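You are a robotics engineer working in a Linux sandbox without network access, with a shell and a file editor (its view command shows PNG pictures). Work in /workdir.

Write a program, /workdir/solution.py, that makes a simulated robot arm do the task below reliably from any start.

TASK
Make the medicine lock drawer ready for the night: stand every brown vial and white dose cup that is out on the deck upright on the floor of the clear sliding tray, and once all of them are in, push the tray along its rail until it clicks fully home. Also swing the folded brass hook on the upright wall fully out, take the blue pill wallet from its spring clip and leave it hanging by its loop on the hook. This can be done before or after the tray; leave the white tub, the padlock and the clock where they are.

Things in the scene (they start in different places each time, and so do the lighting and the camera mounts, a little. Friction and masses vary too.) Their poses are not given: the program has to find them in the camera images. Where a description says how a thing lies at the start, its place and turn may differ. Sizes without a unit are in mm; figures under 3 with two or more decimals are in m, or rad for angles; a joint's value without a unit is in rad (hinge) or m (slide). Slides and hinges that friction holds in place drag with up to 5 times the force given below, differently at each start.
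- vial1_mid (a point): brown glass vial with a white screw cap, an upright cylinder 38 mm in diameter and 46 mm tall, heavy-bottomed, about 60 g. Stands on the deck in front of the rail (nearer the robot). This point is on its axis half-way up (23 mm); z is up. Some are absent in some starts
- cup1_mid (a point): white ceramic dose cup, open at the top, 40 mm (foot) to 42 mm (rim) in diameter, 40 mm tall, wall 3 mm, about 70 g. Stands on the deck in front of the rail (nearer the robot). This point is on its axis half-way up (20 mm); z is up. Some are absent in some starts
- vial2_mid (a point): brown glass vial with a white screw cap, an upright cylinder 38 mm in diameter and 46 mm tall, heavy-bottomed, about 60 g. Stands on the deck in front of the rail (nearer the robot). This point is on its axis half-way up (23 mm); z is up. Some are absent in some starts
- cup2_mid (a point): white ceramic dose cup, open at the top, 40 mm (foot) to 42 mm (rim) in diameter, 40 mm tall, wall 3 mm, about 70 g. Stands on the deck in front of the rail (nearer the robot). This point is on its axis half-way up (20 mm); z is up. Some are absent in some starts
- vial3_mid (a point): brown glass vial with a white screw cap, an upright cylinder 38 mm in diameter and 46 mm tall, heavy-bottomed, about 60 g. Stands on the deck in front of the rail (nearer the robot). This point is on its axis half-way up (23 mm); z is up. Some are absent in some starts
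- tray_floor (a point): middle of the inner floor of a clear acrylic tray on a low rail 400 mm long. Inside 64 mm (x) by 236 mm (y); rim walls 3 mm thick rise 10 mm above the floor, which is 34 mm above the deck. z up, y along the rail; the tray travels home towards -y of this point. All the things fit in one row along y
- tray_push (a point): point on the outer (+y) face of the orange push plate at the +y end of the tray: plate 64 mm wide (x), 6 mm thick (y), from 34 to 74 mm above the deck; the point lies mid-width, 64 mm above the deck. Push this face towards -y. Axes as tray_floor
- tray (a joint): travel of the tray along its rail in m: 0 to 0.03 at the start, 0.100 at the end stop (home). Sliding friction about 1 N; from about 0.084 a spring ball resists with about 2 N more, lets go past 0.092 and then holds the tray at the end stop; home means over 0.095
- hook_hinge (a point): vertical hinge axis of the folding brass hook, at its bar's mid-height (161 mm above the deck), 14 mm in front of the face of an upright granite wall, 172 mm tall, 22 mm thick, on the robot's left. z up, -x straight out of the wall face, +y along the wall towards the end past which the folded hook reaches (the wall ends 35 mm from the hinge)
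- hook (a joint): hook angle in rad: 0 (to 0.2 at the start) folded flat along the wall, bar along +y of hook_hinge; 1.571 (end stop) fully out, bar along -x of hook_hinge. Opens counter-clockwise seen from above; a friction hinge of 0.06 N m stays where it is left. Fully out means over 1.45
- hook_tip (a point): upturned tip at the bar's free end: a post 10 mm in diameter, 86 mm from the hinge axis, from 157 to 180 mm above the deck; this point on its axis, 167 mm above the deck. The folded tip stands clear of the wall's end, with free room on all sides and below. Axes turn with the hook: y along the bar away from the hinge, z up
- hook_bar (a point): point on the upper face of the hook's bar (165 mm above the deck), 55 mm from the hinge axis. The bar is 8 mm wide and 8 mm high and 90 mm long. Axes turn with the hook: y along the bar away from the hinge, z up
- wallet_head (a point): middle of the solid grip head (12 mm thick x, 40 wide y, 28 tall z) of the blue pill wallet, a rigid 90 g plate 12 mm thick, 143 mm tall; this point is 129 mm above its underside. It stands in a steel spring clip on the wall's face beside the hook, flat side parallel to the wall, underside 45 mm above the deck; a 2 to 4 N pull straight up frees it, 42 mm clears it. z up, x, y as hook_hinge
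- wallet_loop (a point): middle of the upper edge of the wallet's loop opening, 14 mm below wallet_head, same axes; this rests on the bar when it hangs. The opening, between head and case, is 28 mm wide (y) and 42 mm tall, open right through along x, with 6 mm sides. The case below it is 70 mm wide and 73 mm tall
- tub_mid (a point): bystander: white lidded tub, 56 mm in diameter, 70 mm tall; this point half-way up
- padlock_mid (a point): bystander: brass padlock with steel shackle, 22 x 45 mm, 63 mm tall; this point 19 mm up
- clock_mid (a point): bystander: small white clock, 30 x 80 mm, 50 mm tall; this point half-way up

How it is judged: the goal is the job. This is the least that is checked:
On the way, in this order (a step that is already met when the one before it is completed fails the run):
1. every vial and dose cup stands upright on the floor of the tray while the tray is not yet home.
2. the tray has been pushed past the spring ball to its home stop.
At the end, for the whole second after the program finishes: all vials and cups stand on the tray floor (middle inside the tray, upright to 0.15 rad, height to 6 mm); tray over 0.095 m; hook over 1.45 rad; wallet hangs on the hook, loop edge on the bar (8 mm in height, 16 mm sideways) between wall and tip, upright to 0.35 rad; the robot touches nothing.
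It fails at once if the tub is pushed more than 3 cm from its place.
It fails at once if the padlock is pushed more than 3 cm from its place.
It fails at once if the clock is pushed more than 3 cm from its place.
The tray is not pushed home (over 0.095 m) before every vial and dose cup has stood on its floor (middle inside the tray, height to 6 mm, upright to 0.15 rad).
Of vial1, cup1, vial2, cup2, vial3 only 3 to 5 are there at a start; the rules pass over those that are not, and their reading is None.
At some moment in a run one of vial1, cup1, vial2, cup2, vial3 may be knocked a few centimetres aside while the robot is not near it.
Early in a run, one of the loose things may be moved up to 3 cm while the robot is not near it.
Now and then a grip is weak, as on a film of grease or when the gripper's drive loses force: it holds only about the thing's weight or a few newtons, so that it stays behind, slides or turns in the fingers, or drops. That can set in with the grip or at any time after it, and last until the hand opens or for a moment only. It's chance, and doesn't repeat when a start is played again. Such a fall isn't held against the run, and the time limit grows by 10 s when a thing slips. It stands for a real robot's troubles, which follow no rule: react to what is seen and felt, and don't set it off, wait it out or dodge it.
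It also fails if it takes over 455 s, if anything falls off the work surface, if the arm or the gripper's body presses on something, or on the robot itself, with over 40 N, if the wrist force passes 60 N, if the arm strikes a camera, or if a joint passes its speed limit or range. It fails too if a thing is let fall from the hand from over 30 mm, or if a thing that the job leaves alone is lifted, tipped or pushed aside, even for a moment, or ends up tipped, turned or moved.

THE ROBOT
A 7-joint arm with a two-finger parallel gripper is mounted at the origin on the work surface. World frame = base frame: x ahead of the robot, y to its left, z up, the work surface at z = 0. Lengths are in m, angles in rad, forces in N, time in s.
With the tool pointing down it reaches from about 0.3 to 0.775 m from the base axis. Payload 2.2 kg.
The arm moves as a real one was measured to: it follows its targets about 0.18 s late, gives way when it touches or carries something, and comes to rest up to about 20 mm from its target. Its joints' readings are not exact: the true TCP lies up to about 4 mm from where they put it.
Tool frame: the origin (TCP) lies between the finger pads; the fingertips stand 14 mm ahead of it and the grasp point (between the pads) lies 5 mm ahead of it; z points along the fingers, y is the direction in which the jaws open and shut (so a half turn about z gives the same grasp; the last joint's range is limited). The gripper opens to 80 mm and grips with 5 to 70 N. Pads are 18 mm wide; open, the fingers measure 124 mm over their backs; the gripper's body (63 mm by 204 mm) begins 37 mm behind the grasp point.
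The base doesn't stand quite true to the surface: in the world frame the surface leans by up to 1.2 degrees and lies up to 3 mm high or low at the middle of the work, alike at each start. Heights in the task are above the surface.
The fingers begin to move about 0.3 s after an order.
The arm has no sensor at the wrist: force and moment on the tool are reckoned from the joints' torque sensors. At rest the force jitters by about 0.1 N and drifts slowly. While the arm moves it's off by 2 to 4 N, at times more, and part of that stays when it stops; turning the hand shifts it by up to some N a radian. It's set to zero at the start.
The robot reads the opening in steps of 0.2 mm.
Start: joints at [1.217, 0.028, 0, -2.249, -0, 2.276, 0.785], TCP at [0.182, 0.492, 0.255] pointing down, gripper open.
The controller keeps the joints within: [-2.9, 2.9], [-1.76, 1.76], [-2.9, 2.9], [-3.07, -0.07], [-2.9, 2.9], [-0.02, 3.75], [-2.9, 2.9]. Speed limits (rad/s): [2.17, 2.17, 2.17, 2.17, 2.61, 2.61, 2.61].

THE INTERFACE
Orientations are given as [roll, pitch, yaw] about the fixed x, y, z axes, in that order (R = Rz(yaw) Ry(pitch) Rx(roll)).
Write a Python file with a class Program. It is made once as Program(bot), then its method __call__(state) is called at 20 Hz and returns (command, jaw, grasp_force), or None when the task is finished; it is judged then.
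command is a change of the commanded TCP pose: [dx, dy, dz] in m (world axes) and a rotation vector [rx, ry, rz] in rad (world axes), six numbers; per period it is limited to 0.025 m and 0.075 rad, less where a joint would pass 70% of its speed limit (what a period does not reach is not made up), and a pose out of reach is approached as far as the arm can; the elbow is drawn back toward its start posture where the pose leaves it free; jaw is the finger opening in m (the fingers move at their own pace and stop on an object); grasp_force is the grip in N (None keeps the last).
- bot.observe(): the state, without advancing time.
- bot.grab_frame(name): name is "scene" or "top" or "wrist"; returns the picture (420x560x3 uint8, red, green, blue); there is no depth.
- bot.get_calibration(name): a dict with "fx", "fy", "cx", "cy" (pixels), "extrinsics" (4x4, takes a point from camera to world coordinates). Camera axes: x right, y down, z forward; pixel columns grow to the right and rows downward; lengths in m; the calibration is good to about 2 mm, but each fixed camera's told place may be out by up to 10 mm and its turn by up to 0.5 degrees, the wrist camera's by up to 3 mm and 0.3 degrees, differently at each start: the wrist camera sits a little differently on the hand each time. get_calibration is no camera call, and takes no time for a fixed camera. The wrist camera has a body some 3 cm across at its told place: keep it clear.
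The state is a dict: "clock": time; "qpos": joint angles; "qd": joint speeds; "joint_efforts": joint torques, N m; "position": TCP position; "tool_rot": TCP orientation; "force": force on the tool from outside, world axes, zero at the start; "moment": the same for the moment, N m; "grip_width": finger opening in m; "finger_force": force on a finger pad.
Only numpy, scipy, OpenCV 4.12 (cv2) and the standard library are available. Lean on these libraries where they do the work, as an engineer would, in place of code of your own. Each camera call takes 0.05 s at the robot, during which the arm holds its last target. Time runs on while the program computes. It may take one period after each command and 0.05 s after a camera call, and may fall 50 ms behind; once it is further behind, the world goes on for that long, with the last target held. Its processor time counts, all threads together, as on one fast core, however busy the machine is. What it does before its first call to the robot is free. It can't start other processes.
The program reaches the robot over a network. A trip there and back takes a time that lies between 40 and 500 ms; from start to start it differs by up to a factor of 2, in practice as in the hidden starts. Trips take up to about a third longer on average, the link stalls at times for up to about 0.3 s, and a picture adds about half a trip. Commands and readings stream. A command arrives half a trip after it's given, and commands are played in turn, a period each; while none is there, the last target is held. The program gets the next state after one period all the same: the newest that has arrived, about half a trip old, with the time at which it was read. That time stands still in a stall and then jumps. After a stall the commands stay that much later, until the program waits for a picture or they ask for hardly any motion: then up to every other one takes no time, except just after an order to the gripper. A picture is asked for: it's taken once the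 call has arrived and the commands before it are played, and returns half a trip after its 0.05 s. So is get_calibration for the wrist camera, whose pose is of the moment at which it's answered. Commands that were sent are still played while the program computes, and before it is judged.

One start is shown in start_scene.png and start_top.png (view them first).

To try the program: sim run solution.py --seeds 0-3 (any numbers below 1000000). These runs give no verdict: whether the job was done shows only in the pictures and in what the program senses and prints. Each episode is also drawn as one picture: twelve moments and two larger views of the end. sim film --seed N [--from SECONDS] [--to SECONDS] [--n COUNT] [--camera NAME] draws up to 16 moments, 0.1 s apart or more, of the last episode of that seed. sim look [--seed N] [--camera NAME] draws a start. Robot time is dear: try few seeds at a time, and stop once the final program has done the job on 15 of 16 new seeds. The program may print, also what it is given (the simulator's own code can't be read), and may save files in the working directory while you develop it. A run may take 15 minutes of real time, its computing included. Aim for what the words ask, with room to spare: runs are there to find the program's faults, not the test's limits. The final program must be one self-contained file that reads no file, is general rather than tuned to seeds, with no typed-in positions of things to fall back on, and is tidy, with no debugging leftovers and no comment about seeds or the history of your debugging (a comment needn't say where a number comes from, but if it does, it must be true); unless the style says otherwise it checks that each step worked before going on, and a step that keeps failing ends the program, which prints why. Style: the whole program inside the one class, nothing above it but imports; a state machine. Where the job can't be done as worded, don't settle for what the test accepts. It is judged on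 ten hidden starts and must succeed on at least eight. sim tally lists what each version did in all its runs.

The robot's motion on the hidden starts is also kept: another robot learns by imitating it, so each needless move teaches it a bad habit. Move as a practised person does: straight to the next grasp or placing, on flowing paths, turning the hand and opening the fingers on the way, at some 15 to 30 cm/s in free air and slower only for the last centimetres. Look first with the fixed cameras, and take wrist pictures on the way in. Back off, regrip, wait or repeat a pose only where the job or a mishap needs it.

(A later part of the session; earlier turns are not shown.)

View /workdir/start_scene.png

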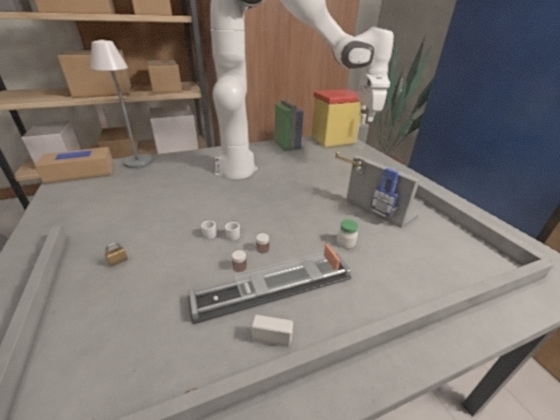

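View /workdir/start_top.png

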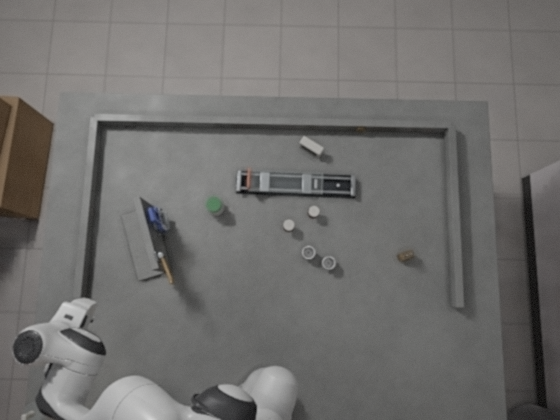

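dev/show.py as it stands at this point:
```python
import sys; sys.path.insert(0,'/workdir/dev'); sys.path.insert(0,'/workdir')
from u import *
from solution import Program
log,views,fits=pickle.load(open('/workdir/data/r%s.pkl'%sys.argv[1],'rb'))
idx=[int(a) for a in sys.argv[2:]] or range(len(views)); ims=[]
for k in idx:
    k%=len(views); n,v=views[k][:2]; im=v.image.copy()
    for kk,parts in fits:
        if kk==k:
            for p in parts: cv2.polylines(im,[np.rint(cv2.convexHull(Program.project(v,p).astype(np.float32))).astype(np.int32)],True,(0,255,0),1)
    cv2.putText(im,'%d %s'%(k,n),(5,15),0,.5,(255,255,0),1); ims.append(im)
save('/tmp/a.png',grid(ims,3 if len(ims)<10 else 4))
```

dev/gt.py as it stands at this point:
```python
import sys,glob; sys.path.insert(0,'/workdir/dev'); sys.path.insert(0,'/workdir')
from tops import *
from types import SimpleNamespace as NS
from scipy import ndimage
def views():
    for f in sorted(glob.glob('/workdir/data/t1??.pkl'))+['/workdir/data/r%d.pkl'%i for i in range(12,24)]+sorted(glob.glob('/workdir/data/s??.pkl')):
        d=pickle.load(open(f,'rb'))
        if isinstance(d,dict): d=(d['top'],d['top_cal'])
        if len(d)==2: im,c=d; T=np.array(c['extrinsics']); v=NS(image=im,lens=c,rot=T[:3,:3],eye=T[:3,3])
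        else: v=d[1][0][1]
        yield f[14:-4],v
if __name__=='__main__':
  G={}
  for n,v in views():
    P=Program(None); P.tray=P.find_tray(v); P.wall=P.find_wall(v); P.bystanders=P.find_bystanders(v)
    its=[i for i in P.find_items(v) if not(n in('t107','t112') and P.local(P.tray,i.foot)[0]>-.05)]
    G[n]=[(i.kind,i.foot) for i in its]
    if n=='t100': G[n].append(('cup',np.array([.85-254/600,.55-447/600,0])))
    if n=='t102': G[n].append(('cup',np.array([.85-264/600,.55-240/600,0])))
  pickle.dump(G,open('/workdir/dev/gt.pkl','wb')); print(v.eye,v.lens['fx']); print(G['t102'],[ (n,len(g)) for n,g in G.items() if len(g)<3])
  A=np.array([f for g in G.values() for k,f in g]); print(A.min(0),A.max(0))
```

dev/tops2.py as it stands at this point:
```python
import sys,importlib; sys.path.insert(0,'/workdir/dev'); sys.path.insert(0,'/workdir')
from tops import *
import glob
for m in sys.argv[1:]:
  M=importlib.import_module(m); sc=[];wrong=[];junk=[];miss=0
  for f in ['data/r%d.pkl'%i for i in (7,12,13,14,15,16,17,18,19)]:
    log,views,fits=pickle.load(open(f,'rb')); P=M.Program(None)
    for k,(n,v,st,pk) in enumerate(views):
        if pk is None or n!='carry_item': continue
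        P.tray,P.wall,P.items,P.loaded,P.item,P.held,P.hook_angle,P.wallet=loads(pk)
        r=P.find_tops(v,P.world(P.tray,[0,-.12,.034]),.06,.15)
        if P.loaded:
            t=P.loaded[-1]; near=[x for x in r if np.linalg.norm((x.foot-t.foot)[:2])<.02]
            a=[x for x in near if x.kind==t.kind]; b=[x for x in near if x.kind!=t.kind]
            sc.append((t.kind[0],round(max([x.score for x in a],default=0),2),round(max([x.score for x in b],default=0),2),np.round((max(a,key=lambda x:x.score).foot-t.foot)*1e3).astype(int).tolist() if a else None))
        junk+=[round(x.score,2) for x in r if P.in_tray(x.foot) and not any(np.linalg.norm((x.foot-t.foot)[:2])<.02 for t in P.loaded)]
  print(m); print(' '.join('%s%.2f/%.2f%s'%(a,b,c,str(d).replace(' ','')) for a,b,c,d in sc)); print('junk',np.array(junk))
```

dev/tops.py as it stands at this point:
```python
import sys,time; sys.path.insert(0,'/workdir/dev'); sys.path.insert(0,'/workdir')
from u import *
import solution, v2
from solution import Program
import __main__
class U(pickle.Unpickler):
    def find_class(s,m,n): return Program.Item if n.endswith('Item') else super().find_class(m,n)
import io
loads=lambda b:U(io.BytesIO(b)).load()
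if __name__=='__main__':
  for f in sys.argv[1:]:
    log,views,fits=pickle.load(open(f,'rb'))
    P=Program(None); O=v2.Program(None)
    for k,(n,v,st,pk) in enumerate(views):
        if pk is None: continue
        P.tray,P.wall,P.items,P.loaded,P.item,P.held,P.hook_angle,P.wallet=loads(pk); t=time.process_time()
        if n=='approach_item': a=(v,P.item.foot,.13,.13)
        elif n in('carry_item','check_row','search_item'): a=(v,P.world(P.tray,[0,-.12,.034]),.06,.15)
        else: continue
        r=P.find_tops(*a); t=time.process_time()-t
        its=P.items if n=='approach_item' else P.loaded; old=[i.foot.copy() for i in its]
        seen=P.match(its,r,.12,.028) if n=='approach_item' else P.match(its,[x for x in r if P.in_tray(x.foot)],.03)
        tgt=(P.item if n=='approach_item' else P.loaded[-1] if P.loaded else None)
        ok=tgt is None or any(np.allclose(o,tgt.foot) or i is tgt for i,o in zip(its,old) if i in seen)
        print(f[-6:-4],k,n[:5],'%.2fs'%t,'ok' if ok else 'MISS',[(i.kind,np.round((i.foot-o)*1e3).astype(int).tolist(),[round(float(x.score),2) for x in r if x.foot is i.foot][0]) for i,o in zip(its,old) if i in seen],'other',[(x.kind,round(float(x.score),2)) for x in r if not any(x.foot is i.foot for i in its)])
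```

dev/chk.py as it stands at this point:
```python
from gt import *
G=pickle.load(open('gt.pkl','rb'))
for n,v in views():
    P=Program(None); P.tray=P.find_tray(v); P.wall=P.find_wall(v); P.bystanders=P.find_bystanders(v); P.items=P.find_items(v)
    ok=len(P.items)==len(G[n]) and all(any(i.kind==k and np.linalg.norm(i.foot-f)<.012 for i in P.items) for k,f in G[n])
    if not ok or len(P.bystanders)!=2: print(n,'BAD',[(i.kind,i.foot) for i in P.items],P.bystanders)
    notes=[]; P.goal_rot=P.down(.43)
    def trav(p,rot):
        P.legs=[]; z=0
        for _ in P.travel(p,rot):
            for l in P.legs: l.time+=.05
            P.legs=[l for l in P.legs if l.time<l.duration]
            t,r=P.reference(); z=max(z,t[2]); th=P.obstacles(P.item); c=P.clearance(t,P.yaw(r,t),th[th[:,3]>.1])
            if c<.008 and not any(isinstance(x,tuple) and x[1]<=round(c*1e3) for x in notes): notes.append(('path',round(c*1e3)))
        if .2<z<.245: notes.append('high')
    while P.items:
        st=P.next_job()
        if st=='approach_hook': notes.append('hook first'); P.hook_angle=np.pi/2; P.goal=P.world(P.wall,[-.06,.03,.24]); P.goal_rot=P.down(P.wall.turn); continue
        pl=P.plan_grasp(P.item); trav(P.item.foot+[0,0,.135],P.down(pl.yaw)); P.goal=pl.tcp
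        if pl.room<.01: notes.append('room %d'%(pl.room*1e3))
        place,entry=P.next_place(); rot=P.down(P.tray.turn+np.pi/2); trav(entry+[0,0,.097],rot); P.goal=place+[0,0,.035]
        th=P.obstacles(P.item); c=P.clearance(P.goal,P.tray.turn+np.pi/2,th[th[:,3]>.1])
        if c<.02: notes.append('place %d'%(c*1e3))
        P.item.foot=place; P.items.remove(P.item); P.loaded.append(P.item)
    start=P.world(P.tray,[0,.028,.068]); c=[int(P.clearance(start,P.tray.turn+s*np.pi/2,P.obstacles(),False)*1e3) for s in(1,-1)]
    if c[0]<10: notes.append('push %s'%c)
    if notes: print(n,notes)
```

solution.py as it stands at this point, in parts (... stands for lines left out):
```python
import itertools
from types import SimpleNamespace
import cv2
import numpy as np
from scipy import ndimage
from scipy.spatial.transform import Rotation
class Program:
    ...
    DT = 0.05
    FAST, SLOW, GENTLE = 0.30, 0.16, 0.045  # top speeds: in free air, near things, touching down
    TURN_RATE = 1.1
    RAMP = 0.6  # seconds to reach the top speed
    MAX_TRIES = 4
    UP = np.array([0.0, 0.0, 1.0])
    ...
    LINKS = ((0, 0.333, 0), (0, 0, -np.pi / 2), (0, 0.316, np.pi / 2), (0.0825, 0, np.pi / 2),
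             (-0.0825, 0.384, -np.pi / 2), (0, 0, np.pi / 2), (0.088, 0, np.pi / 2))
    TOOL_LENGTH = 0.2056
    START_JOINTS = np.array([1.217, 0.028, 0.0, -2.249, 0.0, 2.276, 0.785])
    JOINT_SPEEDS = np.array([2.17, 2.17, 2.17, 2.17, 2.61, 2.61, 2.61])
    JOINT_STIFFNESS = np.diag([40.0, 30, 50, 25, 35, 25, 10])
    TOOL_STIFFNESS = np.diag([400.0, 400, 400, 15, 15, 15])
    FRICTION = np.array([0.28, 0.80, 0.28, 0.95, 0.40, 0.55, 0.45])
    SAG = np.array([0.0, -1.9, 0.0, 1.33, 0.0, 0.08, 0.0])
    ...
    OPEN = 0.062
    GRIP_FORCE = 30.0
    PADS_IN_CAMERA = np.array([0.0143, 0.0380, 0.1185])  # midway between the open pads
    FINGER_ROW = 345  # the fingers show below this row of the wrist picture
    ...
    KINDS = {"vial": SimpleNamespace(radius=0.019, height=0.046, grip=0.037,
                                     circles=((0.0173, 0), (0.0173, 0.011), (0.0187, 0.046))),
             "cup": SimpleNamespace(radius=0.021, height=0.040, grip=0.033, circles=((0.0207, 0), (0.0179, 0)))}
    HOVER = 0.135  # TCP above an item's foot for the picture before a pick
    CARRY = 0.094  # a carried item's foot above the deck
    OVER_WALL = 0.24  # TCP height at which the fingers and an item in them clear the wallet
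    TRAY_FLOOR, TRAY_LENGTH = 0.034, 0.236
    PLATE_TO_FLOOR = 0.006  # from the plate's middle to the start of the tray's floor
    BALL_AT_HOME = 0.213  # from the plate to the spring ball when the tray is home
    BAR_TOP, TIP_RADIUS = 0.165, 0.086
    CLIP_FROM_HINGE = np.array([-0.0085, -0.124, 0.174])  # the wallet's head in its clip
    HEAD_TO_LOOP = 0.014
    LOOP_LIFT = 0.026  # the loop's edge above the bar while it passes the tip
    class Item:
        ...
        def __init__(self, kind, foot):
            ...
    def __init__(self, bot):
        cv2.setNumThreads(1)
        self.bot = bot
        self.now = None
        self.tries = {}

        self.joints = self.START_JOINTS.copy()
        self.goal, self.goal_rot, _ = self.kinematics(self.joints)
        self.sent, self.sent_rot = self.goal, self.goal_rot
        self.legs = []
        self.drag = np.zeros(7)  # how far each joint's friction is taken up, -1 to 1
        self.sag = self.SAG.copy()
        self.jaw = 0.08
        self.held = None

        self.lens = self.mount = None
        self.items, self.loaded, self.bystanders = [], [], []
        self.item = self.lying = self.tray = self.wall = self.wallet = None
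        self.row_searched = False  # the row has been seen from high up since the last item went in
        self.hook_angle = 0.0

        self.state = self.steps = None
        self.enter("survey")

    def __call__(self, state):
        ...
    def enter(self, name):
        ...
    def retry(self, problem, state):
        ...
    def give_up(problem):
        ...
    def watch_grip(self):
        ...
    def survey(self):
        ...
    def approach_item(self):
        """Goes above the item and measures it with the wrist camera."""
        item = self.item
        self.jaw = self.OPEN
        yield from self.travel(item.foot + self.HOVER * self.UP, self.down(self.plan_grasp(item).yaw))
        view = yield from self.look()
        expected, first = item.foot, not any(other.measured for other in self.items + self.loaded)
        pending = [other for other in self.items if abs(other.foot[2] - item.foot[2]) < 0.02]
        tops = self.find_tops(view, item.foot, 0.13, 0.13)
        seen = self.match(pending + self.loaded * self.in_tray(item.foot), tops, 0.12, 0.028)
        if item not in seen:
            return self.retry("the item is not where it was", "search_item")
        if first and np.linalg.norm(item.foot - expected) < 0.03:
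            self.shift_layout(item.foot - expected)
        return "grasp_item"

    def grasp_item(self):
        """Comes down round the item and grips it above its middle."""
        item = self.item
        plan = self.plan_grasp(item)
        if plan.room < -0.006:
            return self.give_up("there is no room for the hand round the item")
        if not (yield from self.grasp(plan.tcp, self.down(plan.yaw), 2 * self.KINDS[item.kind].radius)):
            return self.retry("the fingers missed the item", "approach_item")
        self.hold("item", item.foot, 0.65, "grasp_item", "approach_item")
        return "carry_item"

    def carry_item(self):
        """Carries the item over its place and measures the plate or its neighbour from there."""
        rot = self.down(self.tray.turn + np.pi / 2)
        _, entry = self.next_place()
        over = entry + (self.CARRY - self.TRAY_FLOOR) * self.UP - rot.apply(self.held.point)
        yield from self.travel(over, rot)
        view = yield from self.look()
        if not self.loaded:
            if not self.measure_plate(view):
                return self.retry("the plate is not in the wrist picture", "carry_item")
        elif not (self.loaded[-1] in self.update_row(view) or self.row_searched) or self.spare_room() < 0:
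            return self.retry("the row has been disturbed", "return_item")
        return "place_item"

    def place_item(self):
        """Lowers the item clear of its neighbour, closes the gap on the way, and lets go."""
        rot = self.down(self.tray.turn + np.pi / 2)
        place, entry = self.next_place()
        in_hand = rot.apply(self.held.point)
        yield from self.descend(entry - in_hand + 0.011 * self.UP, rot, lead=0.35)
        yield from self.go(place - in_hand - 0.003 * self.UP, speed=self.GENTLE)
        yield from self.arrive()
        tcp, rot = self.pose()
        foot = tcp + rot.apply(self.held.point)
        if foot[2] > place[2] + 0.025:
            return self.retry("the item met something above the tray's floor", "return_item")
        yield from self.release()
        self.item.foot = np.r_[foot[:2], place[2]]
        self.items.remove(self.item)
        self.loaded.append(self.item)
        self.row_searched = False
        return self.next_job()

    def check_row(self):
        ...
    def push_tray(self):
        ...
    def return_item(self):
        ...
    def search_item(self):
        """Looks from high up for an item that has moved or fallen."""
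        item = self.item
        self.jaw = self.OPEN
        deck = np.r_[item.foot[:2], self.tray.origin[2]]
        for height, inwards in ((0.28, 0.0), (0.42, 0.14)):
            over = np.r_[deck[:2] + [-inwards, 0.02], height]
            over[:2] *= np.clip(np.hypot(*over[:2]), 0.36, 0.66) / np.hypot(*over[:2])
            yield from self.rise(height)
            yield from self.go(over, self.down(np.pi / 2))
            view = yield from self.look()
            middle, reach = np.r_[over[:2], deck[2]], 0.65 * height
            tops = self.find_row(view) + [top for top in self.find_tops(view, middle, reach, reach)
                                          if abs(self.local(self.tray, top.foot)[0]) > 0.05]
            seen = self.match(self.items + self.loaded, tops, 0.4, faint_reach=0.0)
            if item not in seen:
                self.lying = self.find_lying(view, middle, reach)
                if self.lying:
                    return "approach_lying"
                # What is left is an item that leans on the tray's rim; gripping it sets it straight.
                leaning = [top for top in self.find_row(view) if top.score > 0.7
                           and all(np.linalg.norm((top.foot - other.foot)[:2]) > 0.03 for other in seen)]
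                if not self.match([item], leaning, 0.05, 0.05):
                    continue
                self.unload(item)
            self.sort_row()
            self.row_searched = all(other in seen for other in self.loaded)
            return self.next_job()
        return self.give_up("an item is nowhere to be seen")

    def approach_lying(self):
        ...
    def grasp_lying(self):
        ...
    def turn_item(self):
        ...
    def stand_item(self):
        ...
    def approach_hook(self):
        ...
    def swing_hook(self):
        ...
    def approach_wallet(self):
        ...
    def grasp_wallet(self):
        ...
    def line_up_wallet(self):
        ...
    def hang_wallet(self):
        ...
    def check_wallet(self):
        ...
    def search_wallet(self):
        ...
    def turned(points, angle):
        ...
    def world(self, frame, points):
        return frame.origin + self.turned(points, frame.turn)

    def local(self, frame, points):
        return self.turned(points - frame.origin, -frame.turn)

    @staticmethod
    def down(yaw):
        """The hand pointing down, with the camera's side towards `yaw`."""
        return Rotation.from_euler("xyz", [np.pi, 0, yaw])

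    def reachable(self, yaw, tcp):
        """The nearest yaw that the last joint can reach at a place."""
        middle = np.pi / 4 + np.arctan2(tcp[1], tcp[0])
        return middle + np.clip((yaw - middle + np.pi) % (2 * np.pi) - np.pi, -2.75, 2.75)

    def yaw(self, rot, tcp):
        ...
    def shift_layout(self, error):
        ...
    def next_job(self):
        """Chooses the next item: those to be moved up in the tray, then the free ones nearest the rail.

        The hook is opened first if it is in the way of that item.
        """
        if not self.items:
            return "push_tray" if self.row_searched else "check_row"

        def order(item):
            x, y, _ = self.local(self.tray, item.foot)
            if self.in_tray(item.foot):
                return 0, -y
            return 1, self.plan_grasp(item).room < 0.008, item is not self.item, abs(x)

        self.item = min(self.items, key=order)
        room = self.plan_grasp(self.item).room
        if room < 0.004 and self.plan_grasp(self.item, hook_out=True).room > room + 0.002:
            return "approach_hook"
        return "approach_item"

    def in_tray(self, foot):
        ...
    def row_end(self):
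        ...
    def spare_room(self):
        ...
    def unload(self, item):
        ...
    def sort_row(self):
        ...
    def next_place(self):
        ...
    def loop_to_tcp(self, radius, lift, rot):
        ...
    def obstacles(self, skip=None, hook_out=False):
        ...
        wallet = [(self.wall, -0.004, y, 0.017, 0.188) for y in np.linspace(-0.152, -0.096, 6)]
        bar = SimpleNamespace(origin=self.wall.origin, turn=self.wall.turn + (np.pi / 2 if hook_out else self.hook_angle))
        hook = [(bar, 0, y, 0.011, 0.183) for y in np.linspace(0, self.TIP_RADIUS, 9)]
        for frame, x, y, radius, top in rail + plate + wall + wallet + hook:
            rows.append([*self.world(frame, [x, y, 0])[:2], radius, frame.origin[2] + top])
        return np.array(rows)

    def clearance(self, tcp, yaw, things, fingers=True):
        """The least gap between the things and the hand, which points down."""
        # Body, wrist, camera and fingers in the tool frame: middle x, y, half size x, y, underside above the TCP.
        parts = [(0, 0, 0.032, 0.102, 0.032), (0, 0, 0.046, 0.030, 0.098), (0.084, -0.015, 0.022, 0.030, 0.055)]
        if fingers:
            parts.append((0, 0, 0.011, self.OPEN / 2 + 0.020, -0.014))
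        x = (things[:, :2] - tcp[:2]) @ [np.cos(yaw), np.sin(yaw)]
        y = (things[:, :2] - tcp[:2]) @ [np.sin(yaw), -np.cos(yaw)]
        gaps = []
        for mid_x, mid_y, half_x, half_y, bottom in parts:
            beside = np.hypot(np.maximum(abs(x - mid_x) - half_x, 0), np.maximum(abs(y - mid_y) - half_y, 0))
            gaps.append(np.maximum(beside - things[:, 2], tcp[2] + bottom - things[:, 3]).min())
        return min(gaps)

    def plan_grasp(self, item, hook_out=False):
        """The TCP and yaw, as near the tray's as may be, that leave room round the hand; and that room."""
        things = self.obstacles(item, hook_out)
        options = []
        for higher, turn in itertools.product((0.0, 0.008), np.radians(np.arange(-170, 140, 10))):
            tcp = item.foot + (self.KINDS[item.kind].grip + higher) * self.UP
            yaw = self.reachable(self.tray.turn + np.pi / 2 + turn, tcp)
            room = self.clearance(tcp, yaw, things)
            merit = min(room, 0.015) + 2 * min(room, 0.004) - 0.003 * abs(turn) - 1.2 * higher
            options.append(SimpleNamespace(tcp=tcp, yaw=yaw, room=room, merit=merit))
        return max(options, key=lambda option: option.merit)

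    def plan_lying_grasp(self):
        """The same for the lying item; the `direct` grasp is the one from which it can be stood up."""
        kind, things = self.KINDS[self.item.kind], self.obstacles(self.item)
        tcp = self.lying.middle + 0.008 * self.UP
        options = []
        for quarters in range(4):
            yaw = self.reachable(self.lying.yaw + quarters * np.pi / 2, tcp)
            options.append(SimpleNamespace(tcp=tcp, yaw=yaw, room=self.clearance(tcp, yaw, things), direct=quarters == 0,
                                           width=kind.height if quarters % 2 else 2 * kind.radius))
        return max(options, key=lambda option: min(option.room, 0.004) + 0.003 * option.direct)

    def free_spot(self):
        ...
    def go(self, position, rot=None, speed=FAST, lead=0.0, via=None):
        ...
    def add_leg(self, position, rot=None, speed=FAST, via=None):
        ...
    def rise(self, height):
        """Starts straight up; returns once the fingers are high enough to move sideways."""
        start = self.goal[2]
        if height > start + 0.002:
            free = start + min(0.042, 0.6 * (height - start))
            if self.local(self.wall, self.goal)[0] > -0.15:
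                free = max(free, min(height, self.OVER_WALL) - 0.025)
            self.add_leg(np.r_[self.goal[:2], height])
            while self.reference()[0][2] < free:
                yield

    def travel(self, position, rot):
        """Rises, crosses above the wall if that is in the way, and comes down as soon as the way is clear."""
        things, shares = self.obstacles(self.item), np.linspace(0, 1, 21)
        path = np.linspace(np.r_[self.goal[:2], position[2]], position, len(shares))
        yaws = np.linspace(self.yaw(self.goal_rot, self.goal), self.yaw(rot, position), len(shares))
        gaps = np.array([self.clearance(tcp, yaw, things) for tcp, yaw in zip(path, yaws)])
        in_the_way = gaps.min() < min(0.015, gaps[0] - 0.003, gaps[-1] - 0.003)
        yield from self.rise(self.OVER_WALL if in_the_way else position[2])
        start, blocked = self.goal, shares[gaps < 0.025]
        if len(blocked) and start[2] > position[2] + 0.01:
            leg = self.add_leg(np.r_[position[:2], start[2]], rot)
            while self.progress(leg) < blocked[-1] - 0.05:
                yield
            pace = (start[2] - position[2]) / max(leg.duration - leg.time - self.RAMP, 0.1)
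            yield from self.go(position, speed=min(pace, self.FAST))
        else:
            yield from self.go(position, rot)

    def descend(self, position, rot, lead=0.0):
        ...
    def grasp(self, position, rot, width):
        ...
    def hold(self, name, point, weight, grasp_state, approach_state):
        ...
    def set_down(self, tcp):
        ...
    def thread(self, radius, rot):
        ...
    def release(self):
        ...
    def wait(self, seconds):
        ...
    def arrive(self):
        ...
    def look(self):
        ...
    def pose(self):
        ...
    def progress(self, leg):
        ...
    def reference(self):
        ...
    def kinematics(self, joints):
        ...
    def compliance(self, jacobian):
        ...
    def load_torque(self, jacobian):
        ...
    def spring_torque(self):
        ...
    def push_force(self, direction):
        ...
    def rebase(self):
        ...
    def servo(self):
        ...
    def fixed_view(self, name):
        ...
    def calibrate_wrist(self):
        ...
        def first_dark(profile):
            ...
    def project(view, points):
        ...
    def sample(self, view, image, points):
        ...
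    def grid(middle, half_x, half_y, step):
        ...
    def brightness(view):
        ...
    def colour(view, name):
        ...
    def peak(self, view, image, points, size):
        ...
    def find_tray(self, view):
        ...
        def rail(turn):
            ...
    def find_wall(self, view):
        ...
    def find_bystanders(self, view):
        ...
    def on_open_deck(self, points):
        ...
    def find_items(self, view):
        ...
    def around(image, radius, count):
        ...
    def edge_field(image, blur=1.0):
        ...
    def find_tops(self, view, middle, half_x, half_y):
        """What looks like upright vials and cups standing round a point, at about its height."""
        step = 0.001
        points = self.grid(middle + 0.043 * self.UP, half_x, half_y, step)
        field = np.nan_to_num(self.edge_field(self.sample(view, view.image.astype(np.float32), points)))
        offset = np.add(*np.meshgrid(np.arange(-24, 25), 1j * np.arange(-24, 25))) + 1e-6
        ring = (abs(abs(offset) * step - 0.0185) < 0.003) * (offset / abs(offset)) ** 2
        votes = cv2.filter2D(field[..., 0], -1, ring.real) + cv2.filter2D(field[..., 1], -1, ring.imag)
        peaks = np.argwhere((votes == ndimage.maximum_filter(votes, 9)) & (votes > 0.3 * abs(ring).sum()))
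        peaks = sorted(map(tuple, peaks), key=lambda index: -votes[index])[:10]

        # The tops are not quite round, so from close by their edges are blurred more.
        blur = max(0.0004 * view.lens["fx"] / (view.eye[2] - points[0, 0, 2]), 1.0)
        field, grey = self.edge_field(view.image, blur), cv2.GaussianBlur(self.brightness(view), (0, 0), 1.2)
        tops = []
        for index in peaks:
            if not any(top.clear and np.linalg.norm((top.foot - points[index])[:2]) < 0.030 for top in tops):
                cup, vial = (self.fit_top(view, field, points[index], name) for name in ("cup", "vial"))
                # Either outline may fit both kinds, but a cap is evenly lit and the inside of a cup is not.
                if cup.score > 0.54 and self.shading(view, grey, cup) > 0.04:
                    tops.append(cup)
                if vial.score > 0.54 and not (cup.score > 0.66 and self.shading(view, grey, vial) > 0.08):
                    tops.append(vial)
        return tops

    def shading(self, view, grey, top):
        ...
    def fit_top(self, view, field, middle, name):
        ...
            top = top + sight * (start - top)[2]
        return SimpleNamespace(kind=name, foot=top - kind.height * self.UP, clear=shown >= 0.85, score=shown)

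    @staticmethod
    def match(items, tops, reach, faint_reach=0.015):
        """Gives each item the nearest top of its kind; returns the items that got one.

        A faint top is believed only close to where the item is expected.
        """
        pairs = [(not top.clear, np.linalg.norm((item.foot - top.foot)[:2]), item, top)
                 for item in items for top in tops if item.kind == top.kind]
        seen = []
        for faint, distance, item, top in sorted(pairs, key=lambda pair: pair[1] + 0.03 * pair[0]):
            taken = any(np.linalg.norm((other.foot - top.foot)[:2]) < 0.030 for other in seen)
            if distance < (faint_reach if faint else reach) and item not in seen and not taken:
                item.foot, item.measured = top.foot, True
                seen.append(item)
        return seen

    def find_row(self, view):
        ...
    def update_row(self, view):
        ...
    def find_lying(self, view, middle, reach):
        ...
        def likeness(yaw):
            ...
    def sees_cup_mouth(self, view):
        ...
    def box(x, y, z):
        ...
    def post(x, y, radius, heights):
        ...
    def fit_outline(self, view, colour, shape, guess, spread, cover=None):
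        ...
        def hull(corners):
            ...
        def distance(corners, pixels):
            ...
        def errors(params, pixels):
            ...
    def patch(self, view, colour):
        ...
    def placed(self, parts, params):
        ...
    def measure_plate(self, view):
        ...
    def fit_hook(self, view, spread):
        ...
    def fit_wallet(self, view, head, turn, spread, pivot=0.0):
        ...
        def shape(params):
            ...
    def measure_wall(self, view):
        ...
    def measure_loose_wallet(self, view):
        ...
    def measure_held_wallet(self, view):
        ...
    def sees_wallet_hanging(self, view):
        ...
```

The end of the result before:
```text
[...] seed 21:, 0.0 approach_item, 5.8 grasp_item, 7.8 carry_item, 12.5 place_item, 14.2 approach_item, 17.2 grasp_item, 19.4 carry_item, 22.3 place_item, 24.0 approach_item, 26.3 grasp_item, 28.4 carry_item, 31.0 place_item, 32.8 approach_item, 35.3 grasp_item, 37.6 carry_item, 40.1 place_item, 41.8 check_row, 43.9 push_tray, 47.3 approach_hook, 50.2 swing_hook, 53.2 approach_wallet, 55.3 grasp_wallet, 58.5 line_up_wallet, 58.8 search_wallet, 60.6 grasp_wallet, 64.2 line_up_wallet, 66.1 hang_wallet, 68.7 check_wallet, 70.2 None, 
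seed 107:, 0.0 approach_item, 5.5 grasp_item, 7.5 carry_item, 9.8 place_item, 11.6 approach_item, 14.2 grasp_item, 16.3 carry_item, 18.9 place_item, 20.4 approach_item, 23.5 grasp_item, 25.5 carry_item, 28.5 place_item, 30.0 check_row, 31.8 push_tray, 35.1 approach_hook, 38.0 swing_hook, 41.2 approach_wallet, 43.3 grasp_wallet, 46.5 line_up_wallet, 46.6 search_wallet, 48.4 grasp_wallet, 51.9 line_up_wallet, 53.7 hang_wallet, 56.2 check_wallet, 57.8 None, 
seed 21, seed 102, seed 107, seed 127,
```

```bash
cd /workdir; awk '/^seed 102: /,/^seed 127: /' /tmp/out.txt | cut -c1-170 | head -60;  awk '/^seed 127: /,/^seed 21: /' /tmp/out.txt | cut -c1-170 | tail -10; python3 dev/show.py 102 0 4 5 7 8 9 10 11 -1; cp /tmp/a.png /tmp/b.png; python3 dev/show.py 127 7 -2 -1; cd dev; python3 - <<'P'
from tops import *
log,views,fits=pickle.load(open('../data/r127.pkl','rb')); P=Program(None)
n,v,st,pk=views[7]; P.tray,P.wall,P.items,P.loaded,P.item,P.held,P.hook_angle,P.wallet=loads(pk); P.bystanders=np.zeros((0,4))
i=P.item
for _ in 0,1:
  print(P.hook_angle,P.local(P.wall,i.foot),[(round(p.room,3),round(p.yaw-P.wall.turn,2)) for p in(P.plan_grasp(i),P.plan_grasp(i,True))])
  P.match([i],P.find_tops(v,i.foot,.13,.13),.12)
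P
```

View /tmp/b.png

View /tmp/a.png

```text
seed 102: ran (90.18 s, 1.04 s of it while the program computed)
  peaks (forces smoothed over 0.04 s; joint_speed as a share of its limit): {'wrist_N': 21.2, 'joint_speed': 0.49}
  printed:
    data/run_222373344102.pkl
    0.0 approach_item err [-0.1 -0.3 -2.4] w 80.6 F [0. 0. 0.]
         look err [ 0.2  1.  -1.7]
         tops [('vial', [441.0, -224.5, -5.9])]
    6.5 grasp_item err [0. 0. 0.] w 62.0 F [-0.9  0.7  0. ]
    8.8 carry_item err [0. 0. 0.] w 37.5 F [-0.3  1.6  2. ]
         look err [-0.1  2.7  1.4]
         fit [ 0.523  -0.0305 -0.005   0.0345] d [ 0.0039  0.003  -0.005  -0.0255] 1.89
    11.7 place_item err [0. 0. 0.] w 37.5 F [ 0.3 -0.3  0.9]
    13.7 approach_item err [0.5 1.3 3.2] w 37.5 F [-2.   1.7  2.6]
         look err [-1.   0.1  0.9]
         tops [('cup', [367.9, -302.8, -3.0])]
    16.6 grasp_item err [0. 0. 0.] w 62.0 F [0.7 1.5 0.3]
    18.9 carry_item err [0. 0. 0.] w 41.1 F [-1.3  1.5  2.5]
         look err [0.7 3.9 0.4]
         tops []
    Trying again: the row has been disturbed
    21.9 return_item err [-0. -0. -0.] w 41.1 F [-0.5  2.1 -0.2]
    25.8 search_item err [-1.5  1.2  2.1] w 41.1 F [-1.9  2.  -0. ]
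         look err [-0.8  3.5  0.9]
         tops [('vial', [535.7, -57.2, 29.0])]
         tops [('vial', [538.9, -66.2, 5.4])]
    29.1 approach_item err [0. 0. 0.] w 62.0 F [-0.9 -1.2  0.9]
         look err [-2.   0.4  0.4]
         tops [('cup', [365.8, -301.6, -3.0])]
    32.2 grasp_item err [0. 0. 0.] w 62.0 F [ 0.7  0.4 -0.5]
    34.4 carry_item err [0. 0. 0.] w 41.1 F [-0.8 -0.7 -0.1]
         look err [0.5 3.7 0.6]
         tops []
    37.4 place_item err [-0.  0. -0.] w 41.1 F [-0.1  0.4 -0.4]
    39.2 approach_hook err [-0.2  0.5  6.2] w 41.1 F [-1.3 -0.3  3.7]
         look err [-1.2  1.6  0.7]
         fit [ 0.4793  0.1699 -0.0051  1.798 ] d [ 0.0005 -0.0071 -0.0001 -0.0045] 0.96
         fit [0.6049 0.1655 0.1668 1.5986 0.0008 0.0001] d [ 0.0015  0.0002 -0.002  -0.0039  0.0008  0.0001] 0.58
    42.3 swing_hook err [0. 0. 0.] w 62.0 F [ 0.9 -0.8 -0.3]
    45.7 approach_item err [ 11.    4.3 -74.9] w 0.5 F [-9.5  0.8  3.2]
         look err [-5.  -3.1 -4.5]
         tops [('cup', [401.5, 139.0, 0.7])]
    49.6 grasp_item err [0. 0. 0.] w 62.0 F [ 1.1 -0.7  0.3]
    51.7 carry_item err [0. 0. 0.] w 40.2 F [ 0.4 -1.8  0.5]
         look err [ 0.1  0.3 -2.2]
         tops []
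    56.2 place_item err [-0. -0. -0.] w 40.2 F [ 0.4  0.2 -0.5]
    58.0 check_row err [ 0.5 -0.2  6.5] w 40.2 F [-0.4  1.8  4.9]
         look err [-0.9  5.7  4. ]
         tops [('cup', [524.8, -106.8, 31.2]), ('cup', [529.3, -159.5, 32.7]), ('vial', [534.0, -54.3, 27.5])]
    59.9 push_tray err [0. 0. 0.] w 62.0 F [0.3 0.8 0.5]
         push 14.8 [-0.0649 14.2114  1.0875] to_go 0.08399999999999994 [-0.0007 -0.07    0.0692]
    65.9 approach_wallet err [  0.8 -12.   -0. ] w 0.5 F [-1.7 14.2  3.3]
         look err [-1.4  2.9  0.8]
         fit [ 0.478   0.1718 -0.0051  3.1868] d [-0.0012  0.0019  0.0001  0.0118] 3.72
         fit [0.6027 0.1678 0.1671 1.6053 0.0009 0.0001] d [ 0.0004  0.0003 -0.0018  0.0011  0.0009  0.0001] 0.48
    70.9 grasp_wallet err [0. 0. 0.] w 62.0 F [-0.9 -1.2  0.6]
    INJ wallet
         DIP wallet grasp_wallet 0.9s after grip f 12.4 w 40.0
    74.3 line_up_wallet err [ -1.8 114.7 -51.8] w 46.8 F [ 2.1  1.6 -1.6]
    Trying again: the wallet fell
         look err [ 0.8  5.  -0.6]
         tops [('vial', [693.3, -69.0, 30.6])]
    28.1 place_item err [ 0. -0.  0.] w 40.2 F [ 0.1 -1.  -1.4]
    29.7 approach_item err [-0.7  0.1  4.3] w 40.0 F [-0.3 -2.5  1.3]
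         look err [-0.6  0.9  1.7]
         tops [('vial', [481.1, 120.4, -2.3])]
    32.6 grasp_item err [0. 0. 0.] w 62.0 F [ 1.7 -2.7 -0.5]
    Giving up: there is no room for the hand round the item
    32.6 None err [0. 0. 0.] w 62.0 F [ 1.7 -2.7 -0.5]
seed 21: ran (73.0 s, 0.83 s of it while the program computed)
0.07009531016048864 [-0.0576  0.0542 -0.0015] [(np.float64(-0.006), np.float64(0.16)), (np.float64(-0.009), np.float64(1.84))]
0.07009531016048864 [-0.0122  0.0125 -0.0023] [(np.float64(-0.017), np.float64(-0.19)), (np.float64(-0.017), np.float64(-0.19))]
```

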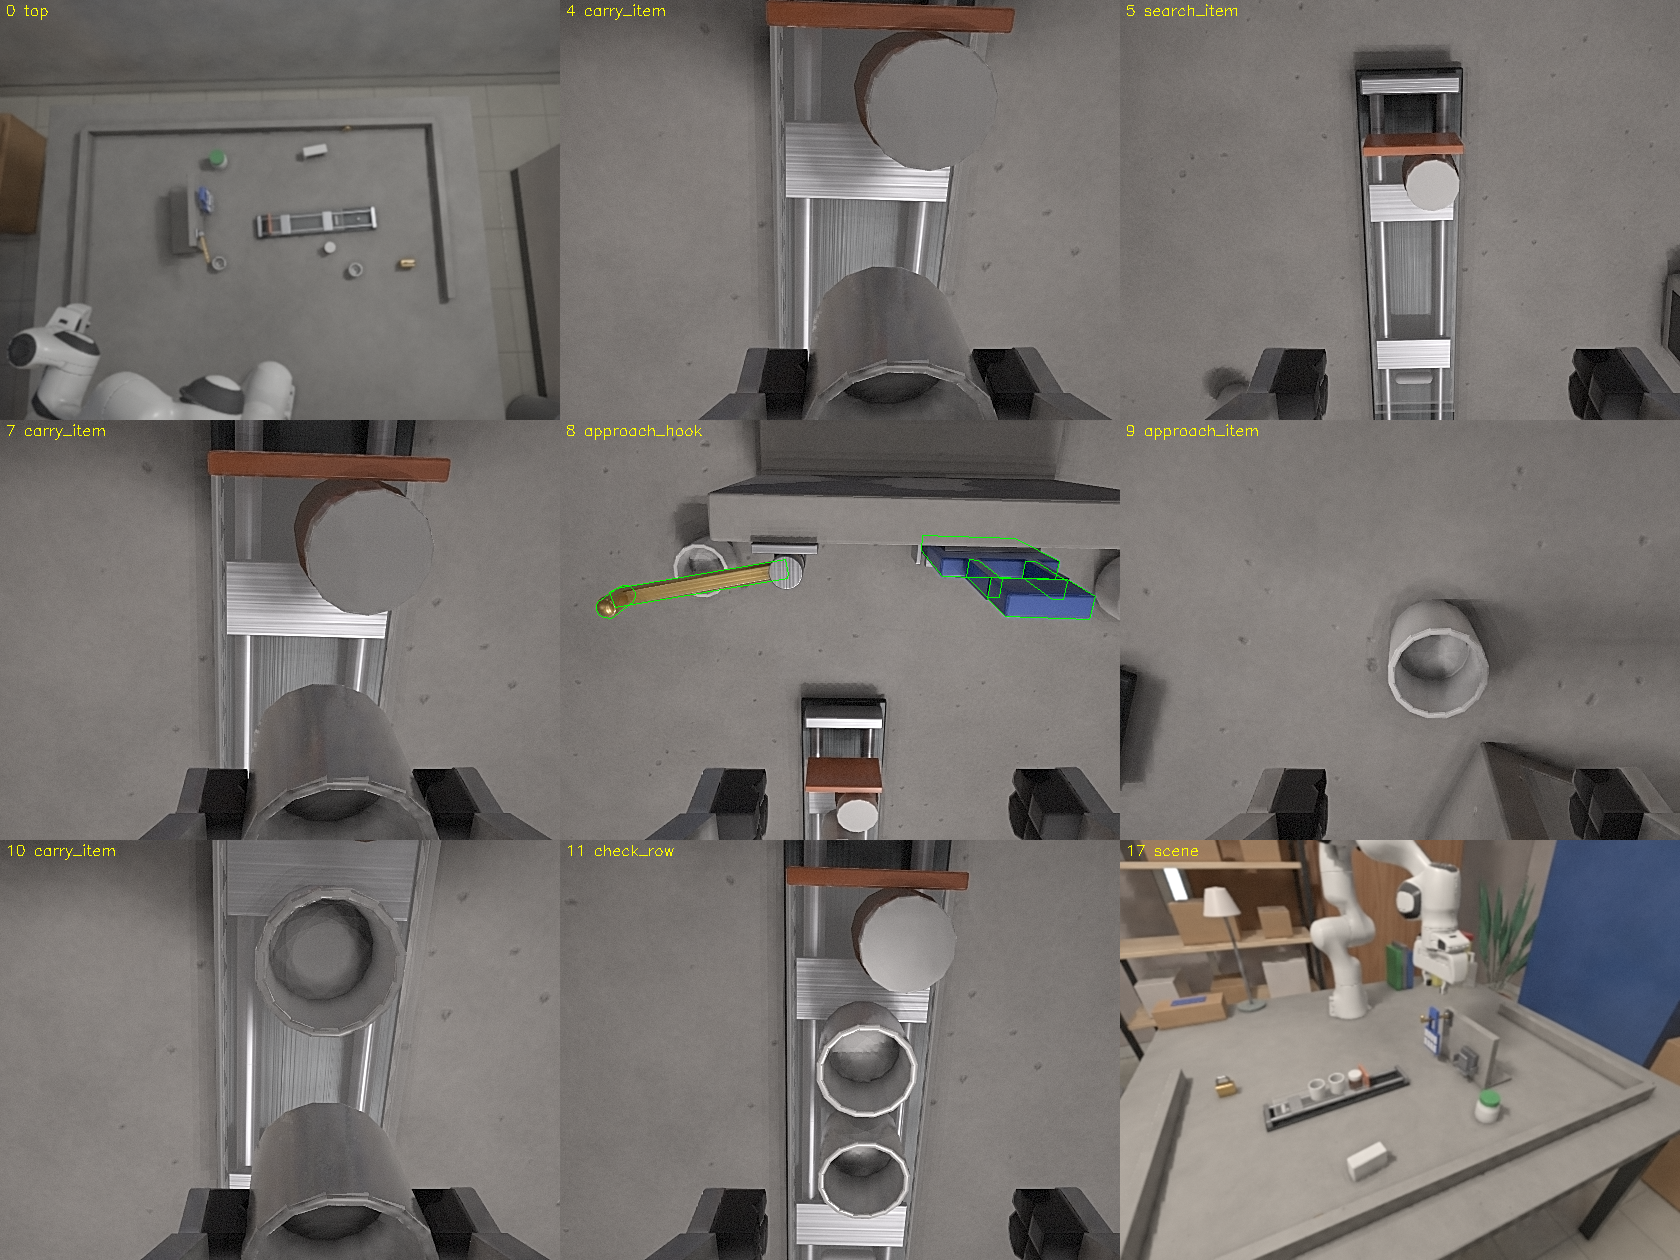

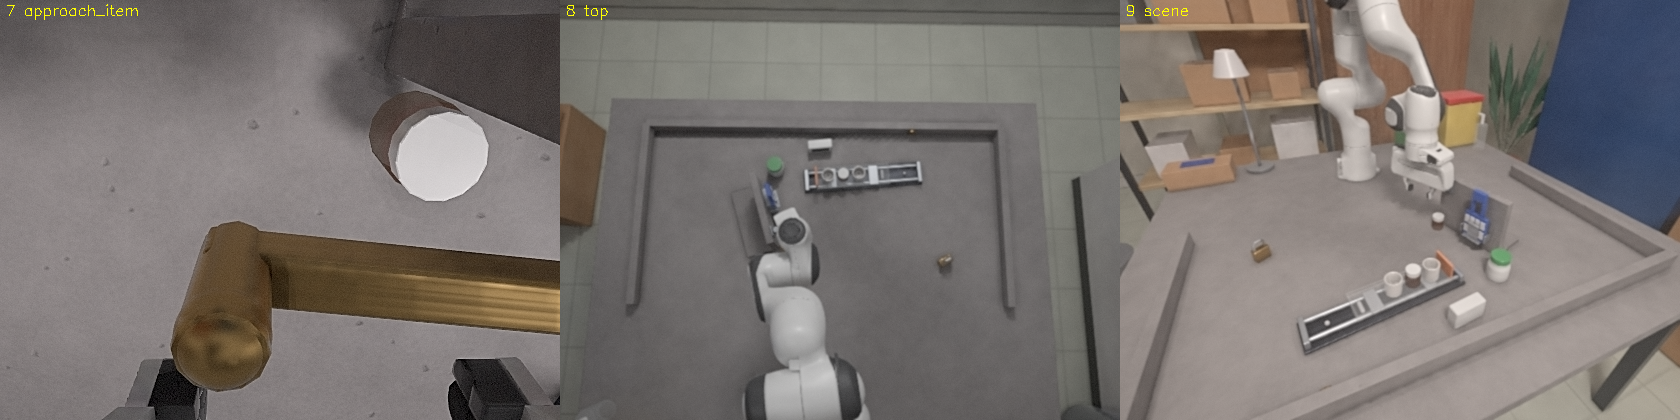

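```bash
cd /workdir; python3 - <<'P'
s=open('solution.py').read()
a='''                if vial.score > 0.54 and not (cup.score > 0.66 and self.shading(view, grey, vial) > 0.08):
'''
b='''                if vial.score > 0.45 and self.shading(view, grey, vial) < (0.08 if vial.score > 0.7 else 0.05):
'''
assert a in s; open('solution.py','w').write(s.replace(a,b))
P
sed -i 's/for i in (7,12,13,14,15,16,17,18,19)/for i in (7,12,13,14,15,16,17,18,19,20,21,23,102,107,127)/; s/junk+=\[round(x.score,2)/junk+=[(x.kind,round(float(x.score),2),f[5:-4],k,(P.local(P.tray,x.foot)[:2]*1e3).astype(int).tolist())/; s/np.array(junk)/junk/' dev/tops2.py; python3 dev/tops2.py solution;  python3 dev/tops.py data/r1[2-9].pkl data/r2[013].pkl data/r1??.pkl > /tmp/t1.txt; grep MISS /tmp/t1.txt | cut -c1-200; grep -E "appro|check" /tmp/t1.txt | grep -v "other \[\]" | sed 's/ok.*other/other/' | cut -c1-150
```

```text
solution
c0.95/0.00[0,0,0] v1.00/0.00[-1,0,0] c0.95/0.00[0,0,0] v0.71/0.00[13,5,0] v0.75/0.00[1,0,0] c0.82/0.00[1,-1,0] v1.00/0.00[1,2,-1] c0.96/0.00[1,0,0] v0.98/0.00[0,3,-2] c0.97/0.00[0,0,-1] v0.71/0.00[1,2,0] v0.69/0.00[0,7,1] c0.72/0.00[1,1,0] c0.80/0.00[0,1,0] c0.69/0.00[1,1,0] c0.86/0.00[0,-5,1] v0.81/0.00[1,0,0] v0.73/0.00[1,0,0] v0.96/0.00[-1,1,-4] v0.96/0.00[-1,3,-2] c0.98/0.00[-1,-1,-2] c0.89/0.00[0,0,-1] v0.77/0.00[-1,2,0] v0.90/0.00[-1,0,-2] c0.78/0.00[-1,1,0] v0.79/0.00[0,1,0] v0.79/0.00[0,3,0] c0.76/0.00[-3,2,-4] c0.74/0.00[2,5,-2] v0.96/0.00[1,-4,-1] c0.95/0.00[0,0,1] c0.98/0.00[0,0,1] v0.90/0.00[0,8,8] v0.77/0.00[1,8,5] v0.77/0.62[1,-1,0] c0.79/0.00[1,-1,0] v0.75/0.00[10,14,0] v0.77/0.00[0,5,0] c0.68/0.00[0,0,0] c0.83/0.00[0,2,0] v0.88/0.00[0,0,-1] c0.97/0.00[0,0,1] v0.98/0.00[0,0,0]
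junk [('vial', 0.56, 'r7', 4, [-2, -95]), ('cup', 0.57, 'r12', 8, [-4, -191]), ('vial', 0.48, 'r13', 4, [0, -82]), ('vial', 0.46, 'r13', 8, [2, -171]), ('vial', 0.46, 'r13', 8, [-4, -180]), ('vial', 0.52, 'r17', 6, [0, -139]), ('cup', 0.55, 'r17', 9, [-4, -200]), ('vial', 0.52, 'r18', 2, [0, -41]), ('vial', 0.52, 'r18', 6, [-1, -89]), ('vial', 0.56, 'r20', 2, [2, -42]), ('vial', 0.46, 'r21', 6, [1, -148]), ('vial', 0.54, 'r102', 10, [0, -131]), ('vial', 0.48, 'r107', 2, [1, -39]), ('vial', 0.46, 'r127', 2, [0, -38])]
18 3 appro 0.23s MISS [] other [('cup', 0.64), ('cup', 0.61), ('vial', 0.71)]
18 4 searc 0.18s MISS [] other [('cup', 0.57)]
23 18 searc 0.15s MISS [] other []
02 4 carry 0.13s MISS [] other [('vial', 0.75)]
12 1 appro 0.20s other [('cup', 0.64), ('vial', 0.73), ('cup', 0.57), ('vial', 0.71)]
12 3 appro 0.17s other [('cup', 0.6)]
12 5 appro 0.22s other [('cup', 0.61)]
12 7 appro 0.13s other [('cup', 0.55)]
13 11 check 0.14s other [('vial', 1.0)]
14 3 appro 0.21s other [('cup', 0.55)]
14 6 appro 0.22s other [('cup', 0.54)]
14 8 appro 0.16s other [('cup', 0.59)]
14 10 appro 0.18s other [('cup', 0.55)]
14 12 check 0.13s other [('vial', 0.75)]
15 1 appro 0.23s other [('cup', 0.55)]
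15 3 appro 0.19s other [('vial', 0.5)]
15 5 appro 0.23s other [('cup', 0.56)]
15 7 check 0.19s other [('vial', 0.5)]
16 1 appro 0.23s other [('cup', 0.55), ('cup', 0.56)]
18 3 appro 0.23s MISS [] other [('cup', 0.64), ('cup', 0.61), ('vial', 0.71)]
18 9 appro 0.17s other [('vial', 0.46)]
18 11 appro 0.21s other [('vial', 0.5)]
19 3 appro 0.22s other [('cup', 0.57), ('cup', 0.62)]
19 5 appro 0.17s other [('cup', 0.62)]
20 1 appro 0.18s other [('cup', 0.57)]
20 3 appro 0.20s other [('cup', 0.58)]
20 5 appro 0.20s other [('cup', 0.89)]
20 11 appro 0.21s other [('cup', 0.57)]
21 5 appro 0.15s other [('cup', 0.56)]
21 7 appro 0.19s other [('vial', 0.48)]
23 1 appro 0.20s other [('cup', 0.57)]
23 15 appro 0.19s other [('cup', 0.56)]
02 1 appro 0.20s other [('cup', 0.56)]
07 7 check 0.12s other [('vial', 0.5)]
27 7 appro 0.17s other [('cup', 0.72)]
```

```bash
cd /workdir; python3 - <<'P'
s=open('solution.py').read()
def rep(a,b):
    global s
    assert s.count(a)==1,(a,s.count(a)); s=s.replace(a,b)
a=s.index("                # Either outline may fit both"); b=s.index("        return tops\n")
s=s[:a]+'''                # Either outline may partly fit the other kind, but only a cap is evenly lit.
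                if cup.score > 0.54 and (cup.score > 0.9 or self.shading(view, grey, cup) > 0.04):
                    tops.append(cup)
                if vial.score > 0.54 and cup.score <= 0.9 and self.shading(view, grey, vial) < 0.08:
                    tops.append(vial)
'''+s[b:]
rep('''        A faint top is believed only close to where the item is expected.
''','''        The fainter a top, the closer it must be to where the item is expected.
''')
rep('''        pairs = [(not top.clear, np.linalg.norm((item.foot - top.foot)[:2]), item, top)
''','''        pairs = [(np.linalg.norm((item.foot - top.foot)[:2]), item, top)
''')
rep('''        for faint, distance, item, top in sorted(pairs, key=lambda pair: pair[1] + 0.03 * pair[0]):
''','''        for distance, item, top in sorted(pairs, key=lambda pair: pair[0] - 0.1 * pair[2].score):
            limit = reach if top.clear else faint_reach * (2 if top.score > 0.64 else 1)
''')
rep("if distance < (faint_reach if faint else reach) and item","if distance < limit and item")
rep("tops, 0.12, 0.028)","tops, 0.12, 0.02)")
rep("leaning, 0.05, 0.05)","leaning, 0.05, 0.025)")

# a slight lean of the hand makes room beside the wall
rep('''    def down(yaw):
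        """The hand pointing down, with the camera's side towards `yaw`."""
        return Rotation.from_euler("xyz", [np.pi, 0, yaw])
''','''    def down(yaw, lean=0.0):
        """The hand pointing down, with the camera's side towards `yaw`, leaning over to that side."""
        return Rotation.from_euler("xyz", [np.pi, lean, yaw])
''')
rep('''    def clearance(self, tcp, yaw, things, fingers=True):
        """The least gap between the things and the hand, which points down."""''','''    def clearance(self, tcp, yaw, things, lean=0.0, fingers=True):
        """The least gap between the things and the hand, which points down or leans slightly."""''')
rep('''        for mid_x, mid_y, half_x, half_y, bottom in parts:
''','''        for mid_x, mid_y, half_x, half_y, bottom in parts:
            mid_x, bottom = mid_x + lean * bottom, bottom - lean * (mid_x + half_x)
''')
a=s.index('''        """The TCP and yaw, as near the tray's'''); b=s.index("    def plan_lying_grasp")
s=s[:a]+'''        """The TCP, yaw and lean, as near the usual as may be, that leave room round the hand; and that room."""
        things = self.obstacles(item, hook_out)
        options = []
        for higher, lean, turn in itertools.product((0.0, 0.008), (0.0, 0.22), np.radians(np.arange(-190, 140, 10))):
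            tcp = item.foot + (self.KINDS[item.kind].grip + higher) * self.UP
            yaw = self.reachable(self.tray.turn + np.pi / 2 + turn, tcp)
            room = self.clearance(tcp, yaw, things, lean)
            merit = min(room, 0.015) + 2 * min(room, 0.004) - 0.003 * abs(turn) - 1.2 * higher - 0.06 * lean
            options.append(SimpleNamespace(tcp=tcp, yaw=yaw, lean=lean, room=room, merit=merit))
        return max(options, key=lambda option: option.merit)

'''+s[b:]
rep('''        yield from self.travel(item.foot + self.HOVER * self.UP, self.down(self.plan_grasp(item).yaw))
''','''        plan = self.plan_grasp(item)
        yield from self.travel(item.foot + self.HOVER * self.UP, self.down(plan.yaw, plan.lean))
''')
rep('''self.grasp(plan.tcp, self.down(plan.yaw), 2 * self.KINDS[item.kind].radius)):
            return self.retry("the fingers missed the item", "approach_item")
''','''self.grasp(plan.tcp, self.down(plan.yaw, plan.lean), 2 * self.KINDS[item.kind].radius)):
            return self.retry("the fingers missed the item", "approach_item")
        self.lean = plan.lean
''')
assert s.count("        rot = self.down(self.tray.turn + np.pi / 2)\n")==2
s=s.replace("        rot = self.down(self.tray.turn + np.pi / 2)\n","        rot = self.down(self.tray.turn + np.pi / 2, self.lean)\n")
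rep('''        self.held = None

''','''        self.held = None
        self.lean = 0.0  # of the hand, with the held item upright

''')
rep('''self.clearance(tcp, yaw, things) for tcp, yaw in zip(path, yaws)])''','''self.clearance(tcp, yaw, things) for tcp, yaw in zip(path, yaws)])''')
rep('''        """Starts straight up; returns once the fingers are high enough to move sideways."""''','''        """Starts straight up; returns once the hand is high enough to move sideways."""''')
rep('''        if room < 0.004 and self.plan_grasp(self.item, hook_out=True).room > room + 0.002:''','''        if room < 0.005 and self.plan_grasp(self.item, hook_out=True).room > room + 0.002:''')
open('solution.py','w').write(s)
s=open('dev/tops.py').read()
s=s.replace("        print(f[-6","        if n=='check_row': ok=len(seen)==len(its)\n        print(f[-6").replace(".12,.028",".12,.02"); open('dev/tops.py','w').write(s)
s=open('dev/chk.py').read()
s=s.replace("P.down(pl.yaw))","P.down(pl.yaw,pl.lean))").replace("        if pl.room<.01:","        if pl.lean: notes.append('lean %.2f'%pl.yaw)\n        if pl.room<.01:").replace("P.obstacles(),False","P.obstacles(),0,False").replace("th[th[:,3]>.1])\n            if c","th[th[:,3]>.1],r.as_euler('xyz')[1])\n            if c"); open('dev/chk.py','w').write(s)
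P
python3 dev/tops.py data/r1[2-9].pkl data/r2[013].pkl data/r1??.pkl > /tmp/t1.txt; grep MISS /tmp/t1.txt | cut -c1-200; cd dev; python3 chk.py; python3 - <<'P'
from gt import *
import time
print(Program.down(0,.22).apply([0,0,-.1]))
for n,v in views():
  if n=='t127':
    P=Program(None); P.tray=P.find_tray(v); P.wall=P.find_wall(v); P.bystanders=P.find_bystanders(v); P.items=P.find_items(v)
    t=time.process_time(); P.next_job(); print(time.process_time()-t)
P
```

```text
18 3 appro 0.20s MISS [] other [('cup', 0.64), ('cup', 0.61), ('vial', 0.71)]
18 4 searc 0.13s MISS [] other [('cup', 0.57)]
23 18 searc 0.12s MISS [] other []
t101 ['high', 'high']
t102 ['hook first', 'high', 'room 9', 'high', 'push [-11, 20]']
t103 ['push [-17, 20]']
t107 ['room 6']
t122 ['push [-17, 20]']
t125 ['room 8']
t127 ['lean -1.31', 'push [4, 25]']
r18 ['high', 'push [-6, 25]']
r20 ['room 8']
[0.0218 0.     0.0976]
0.08085670599999983
```

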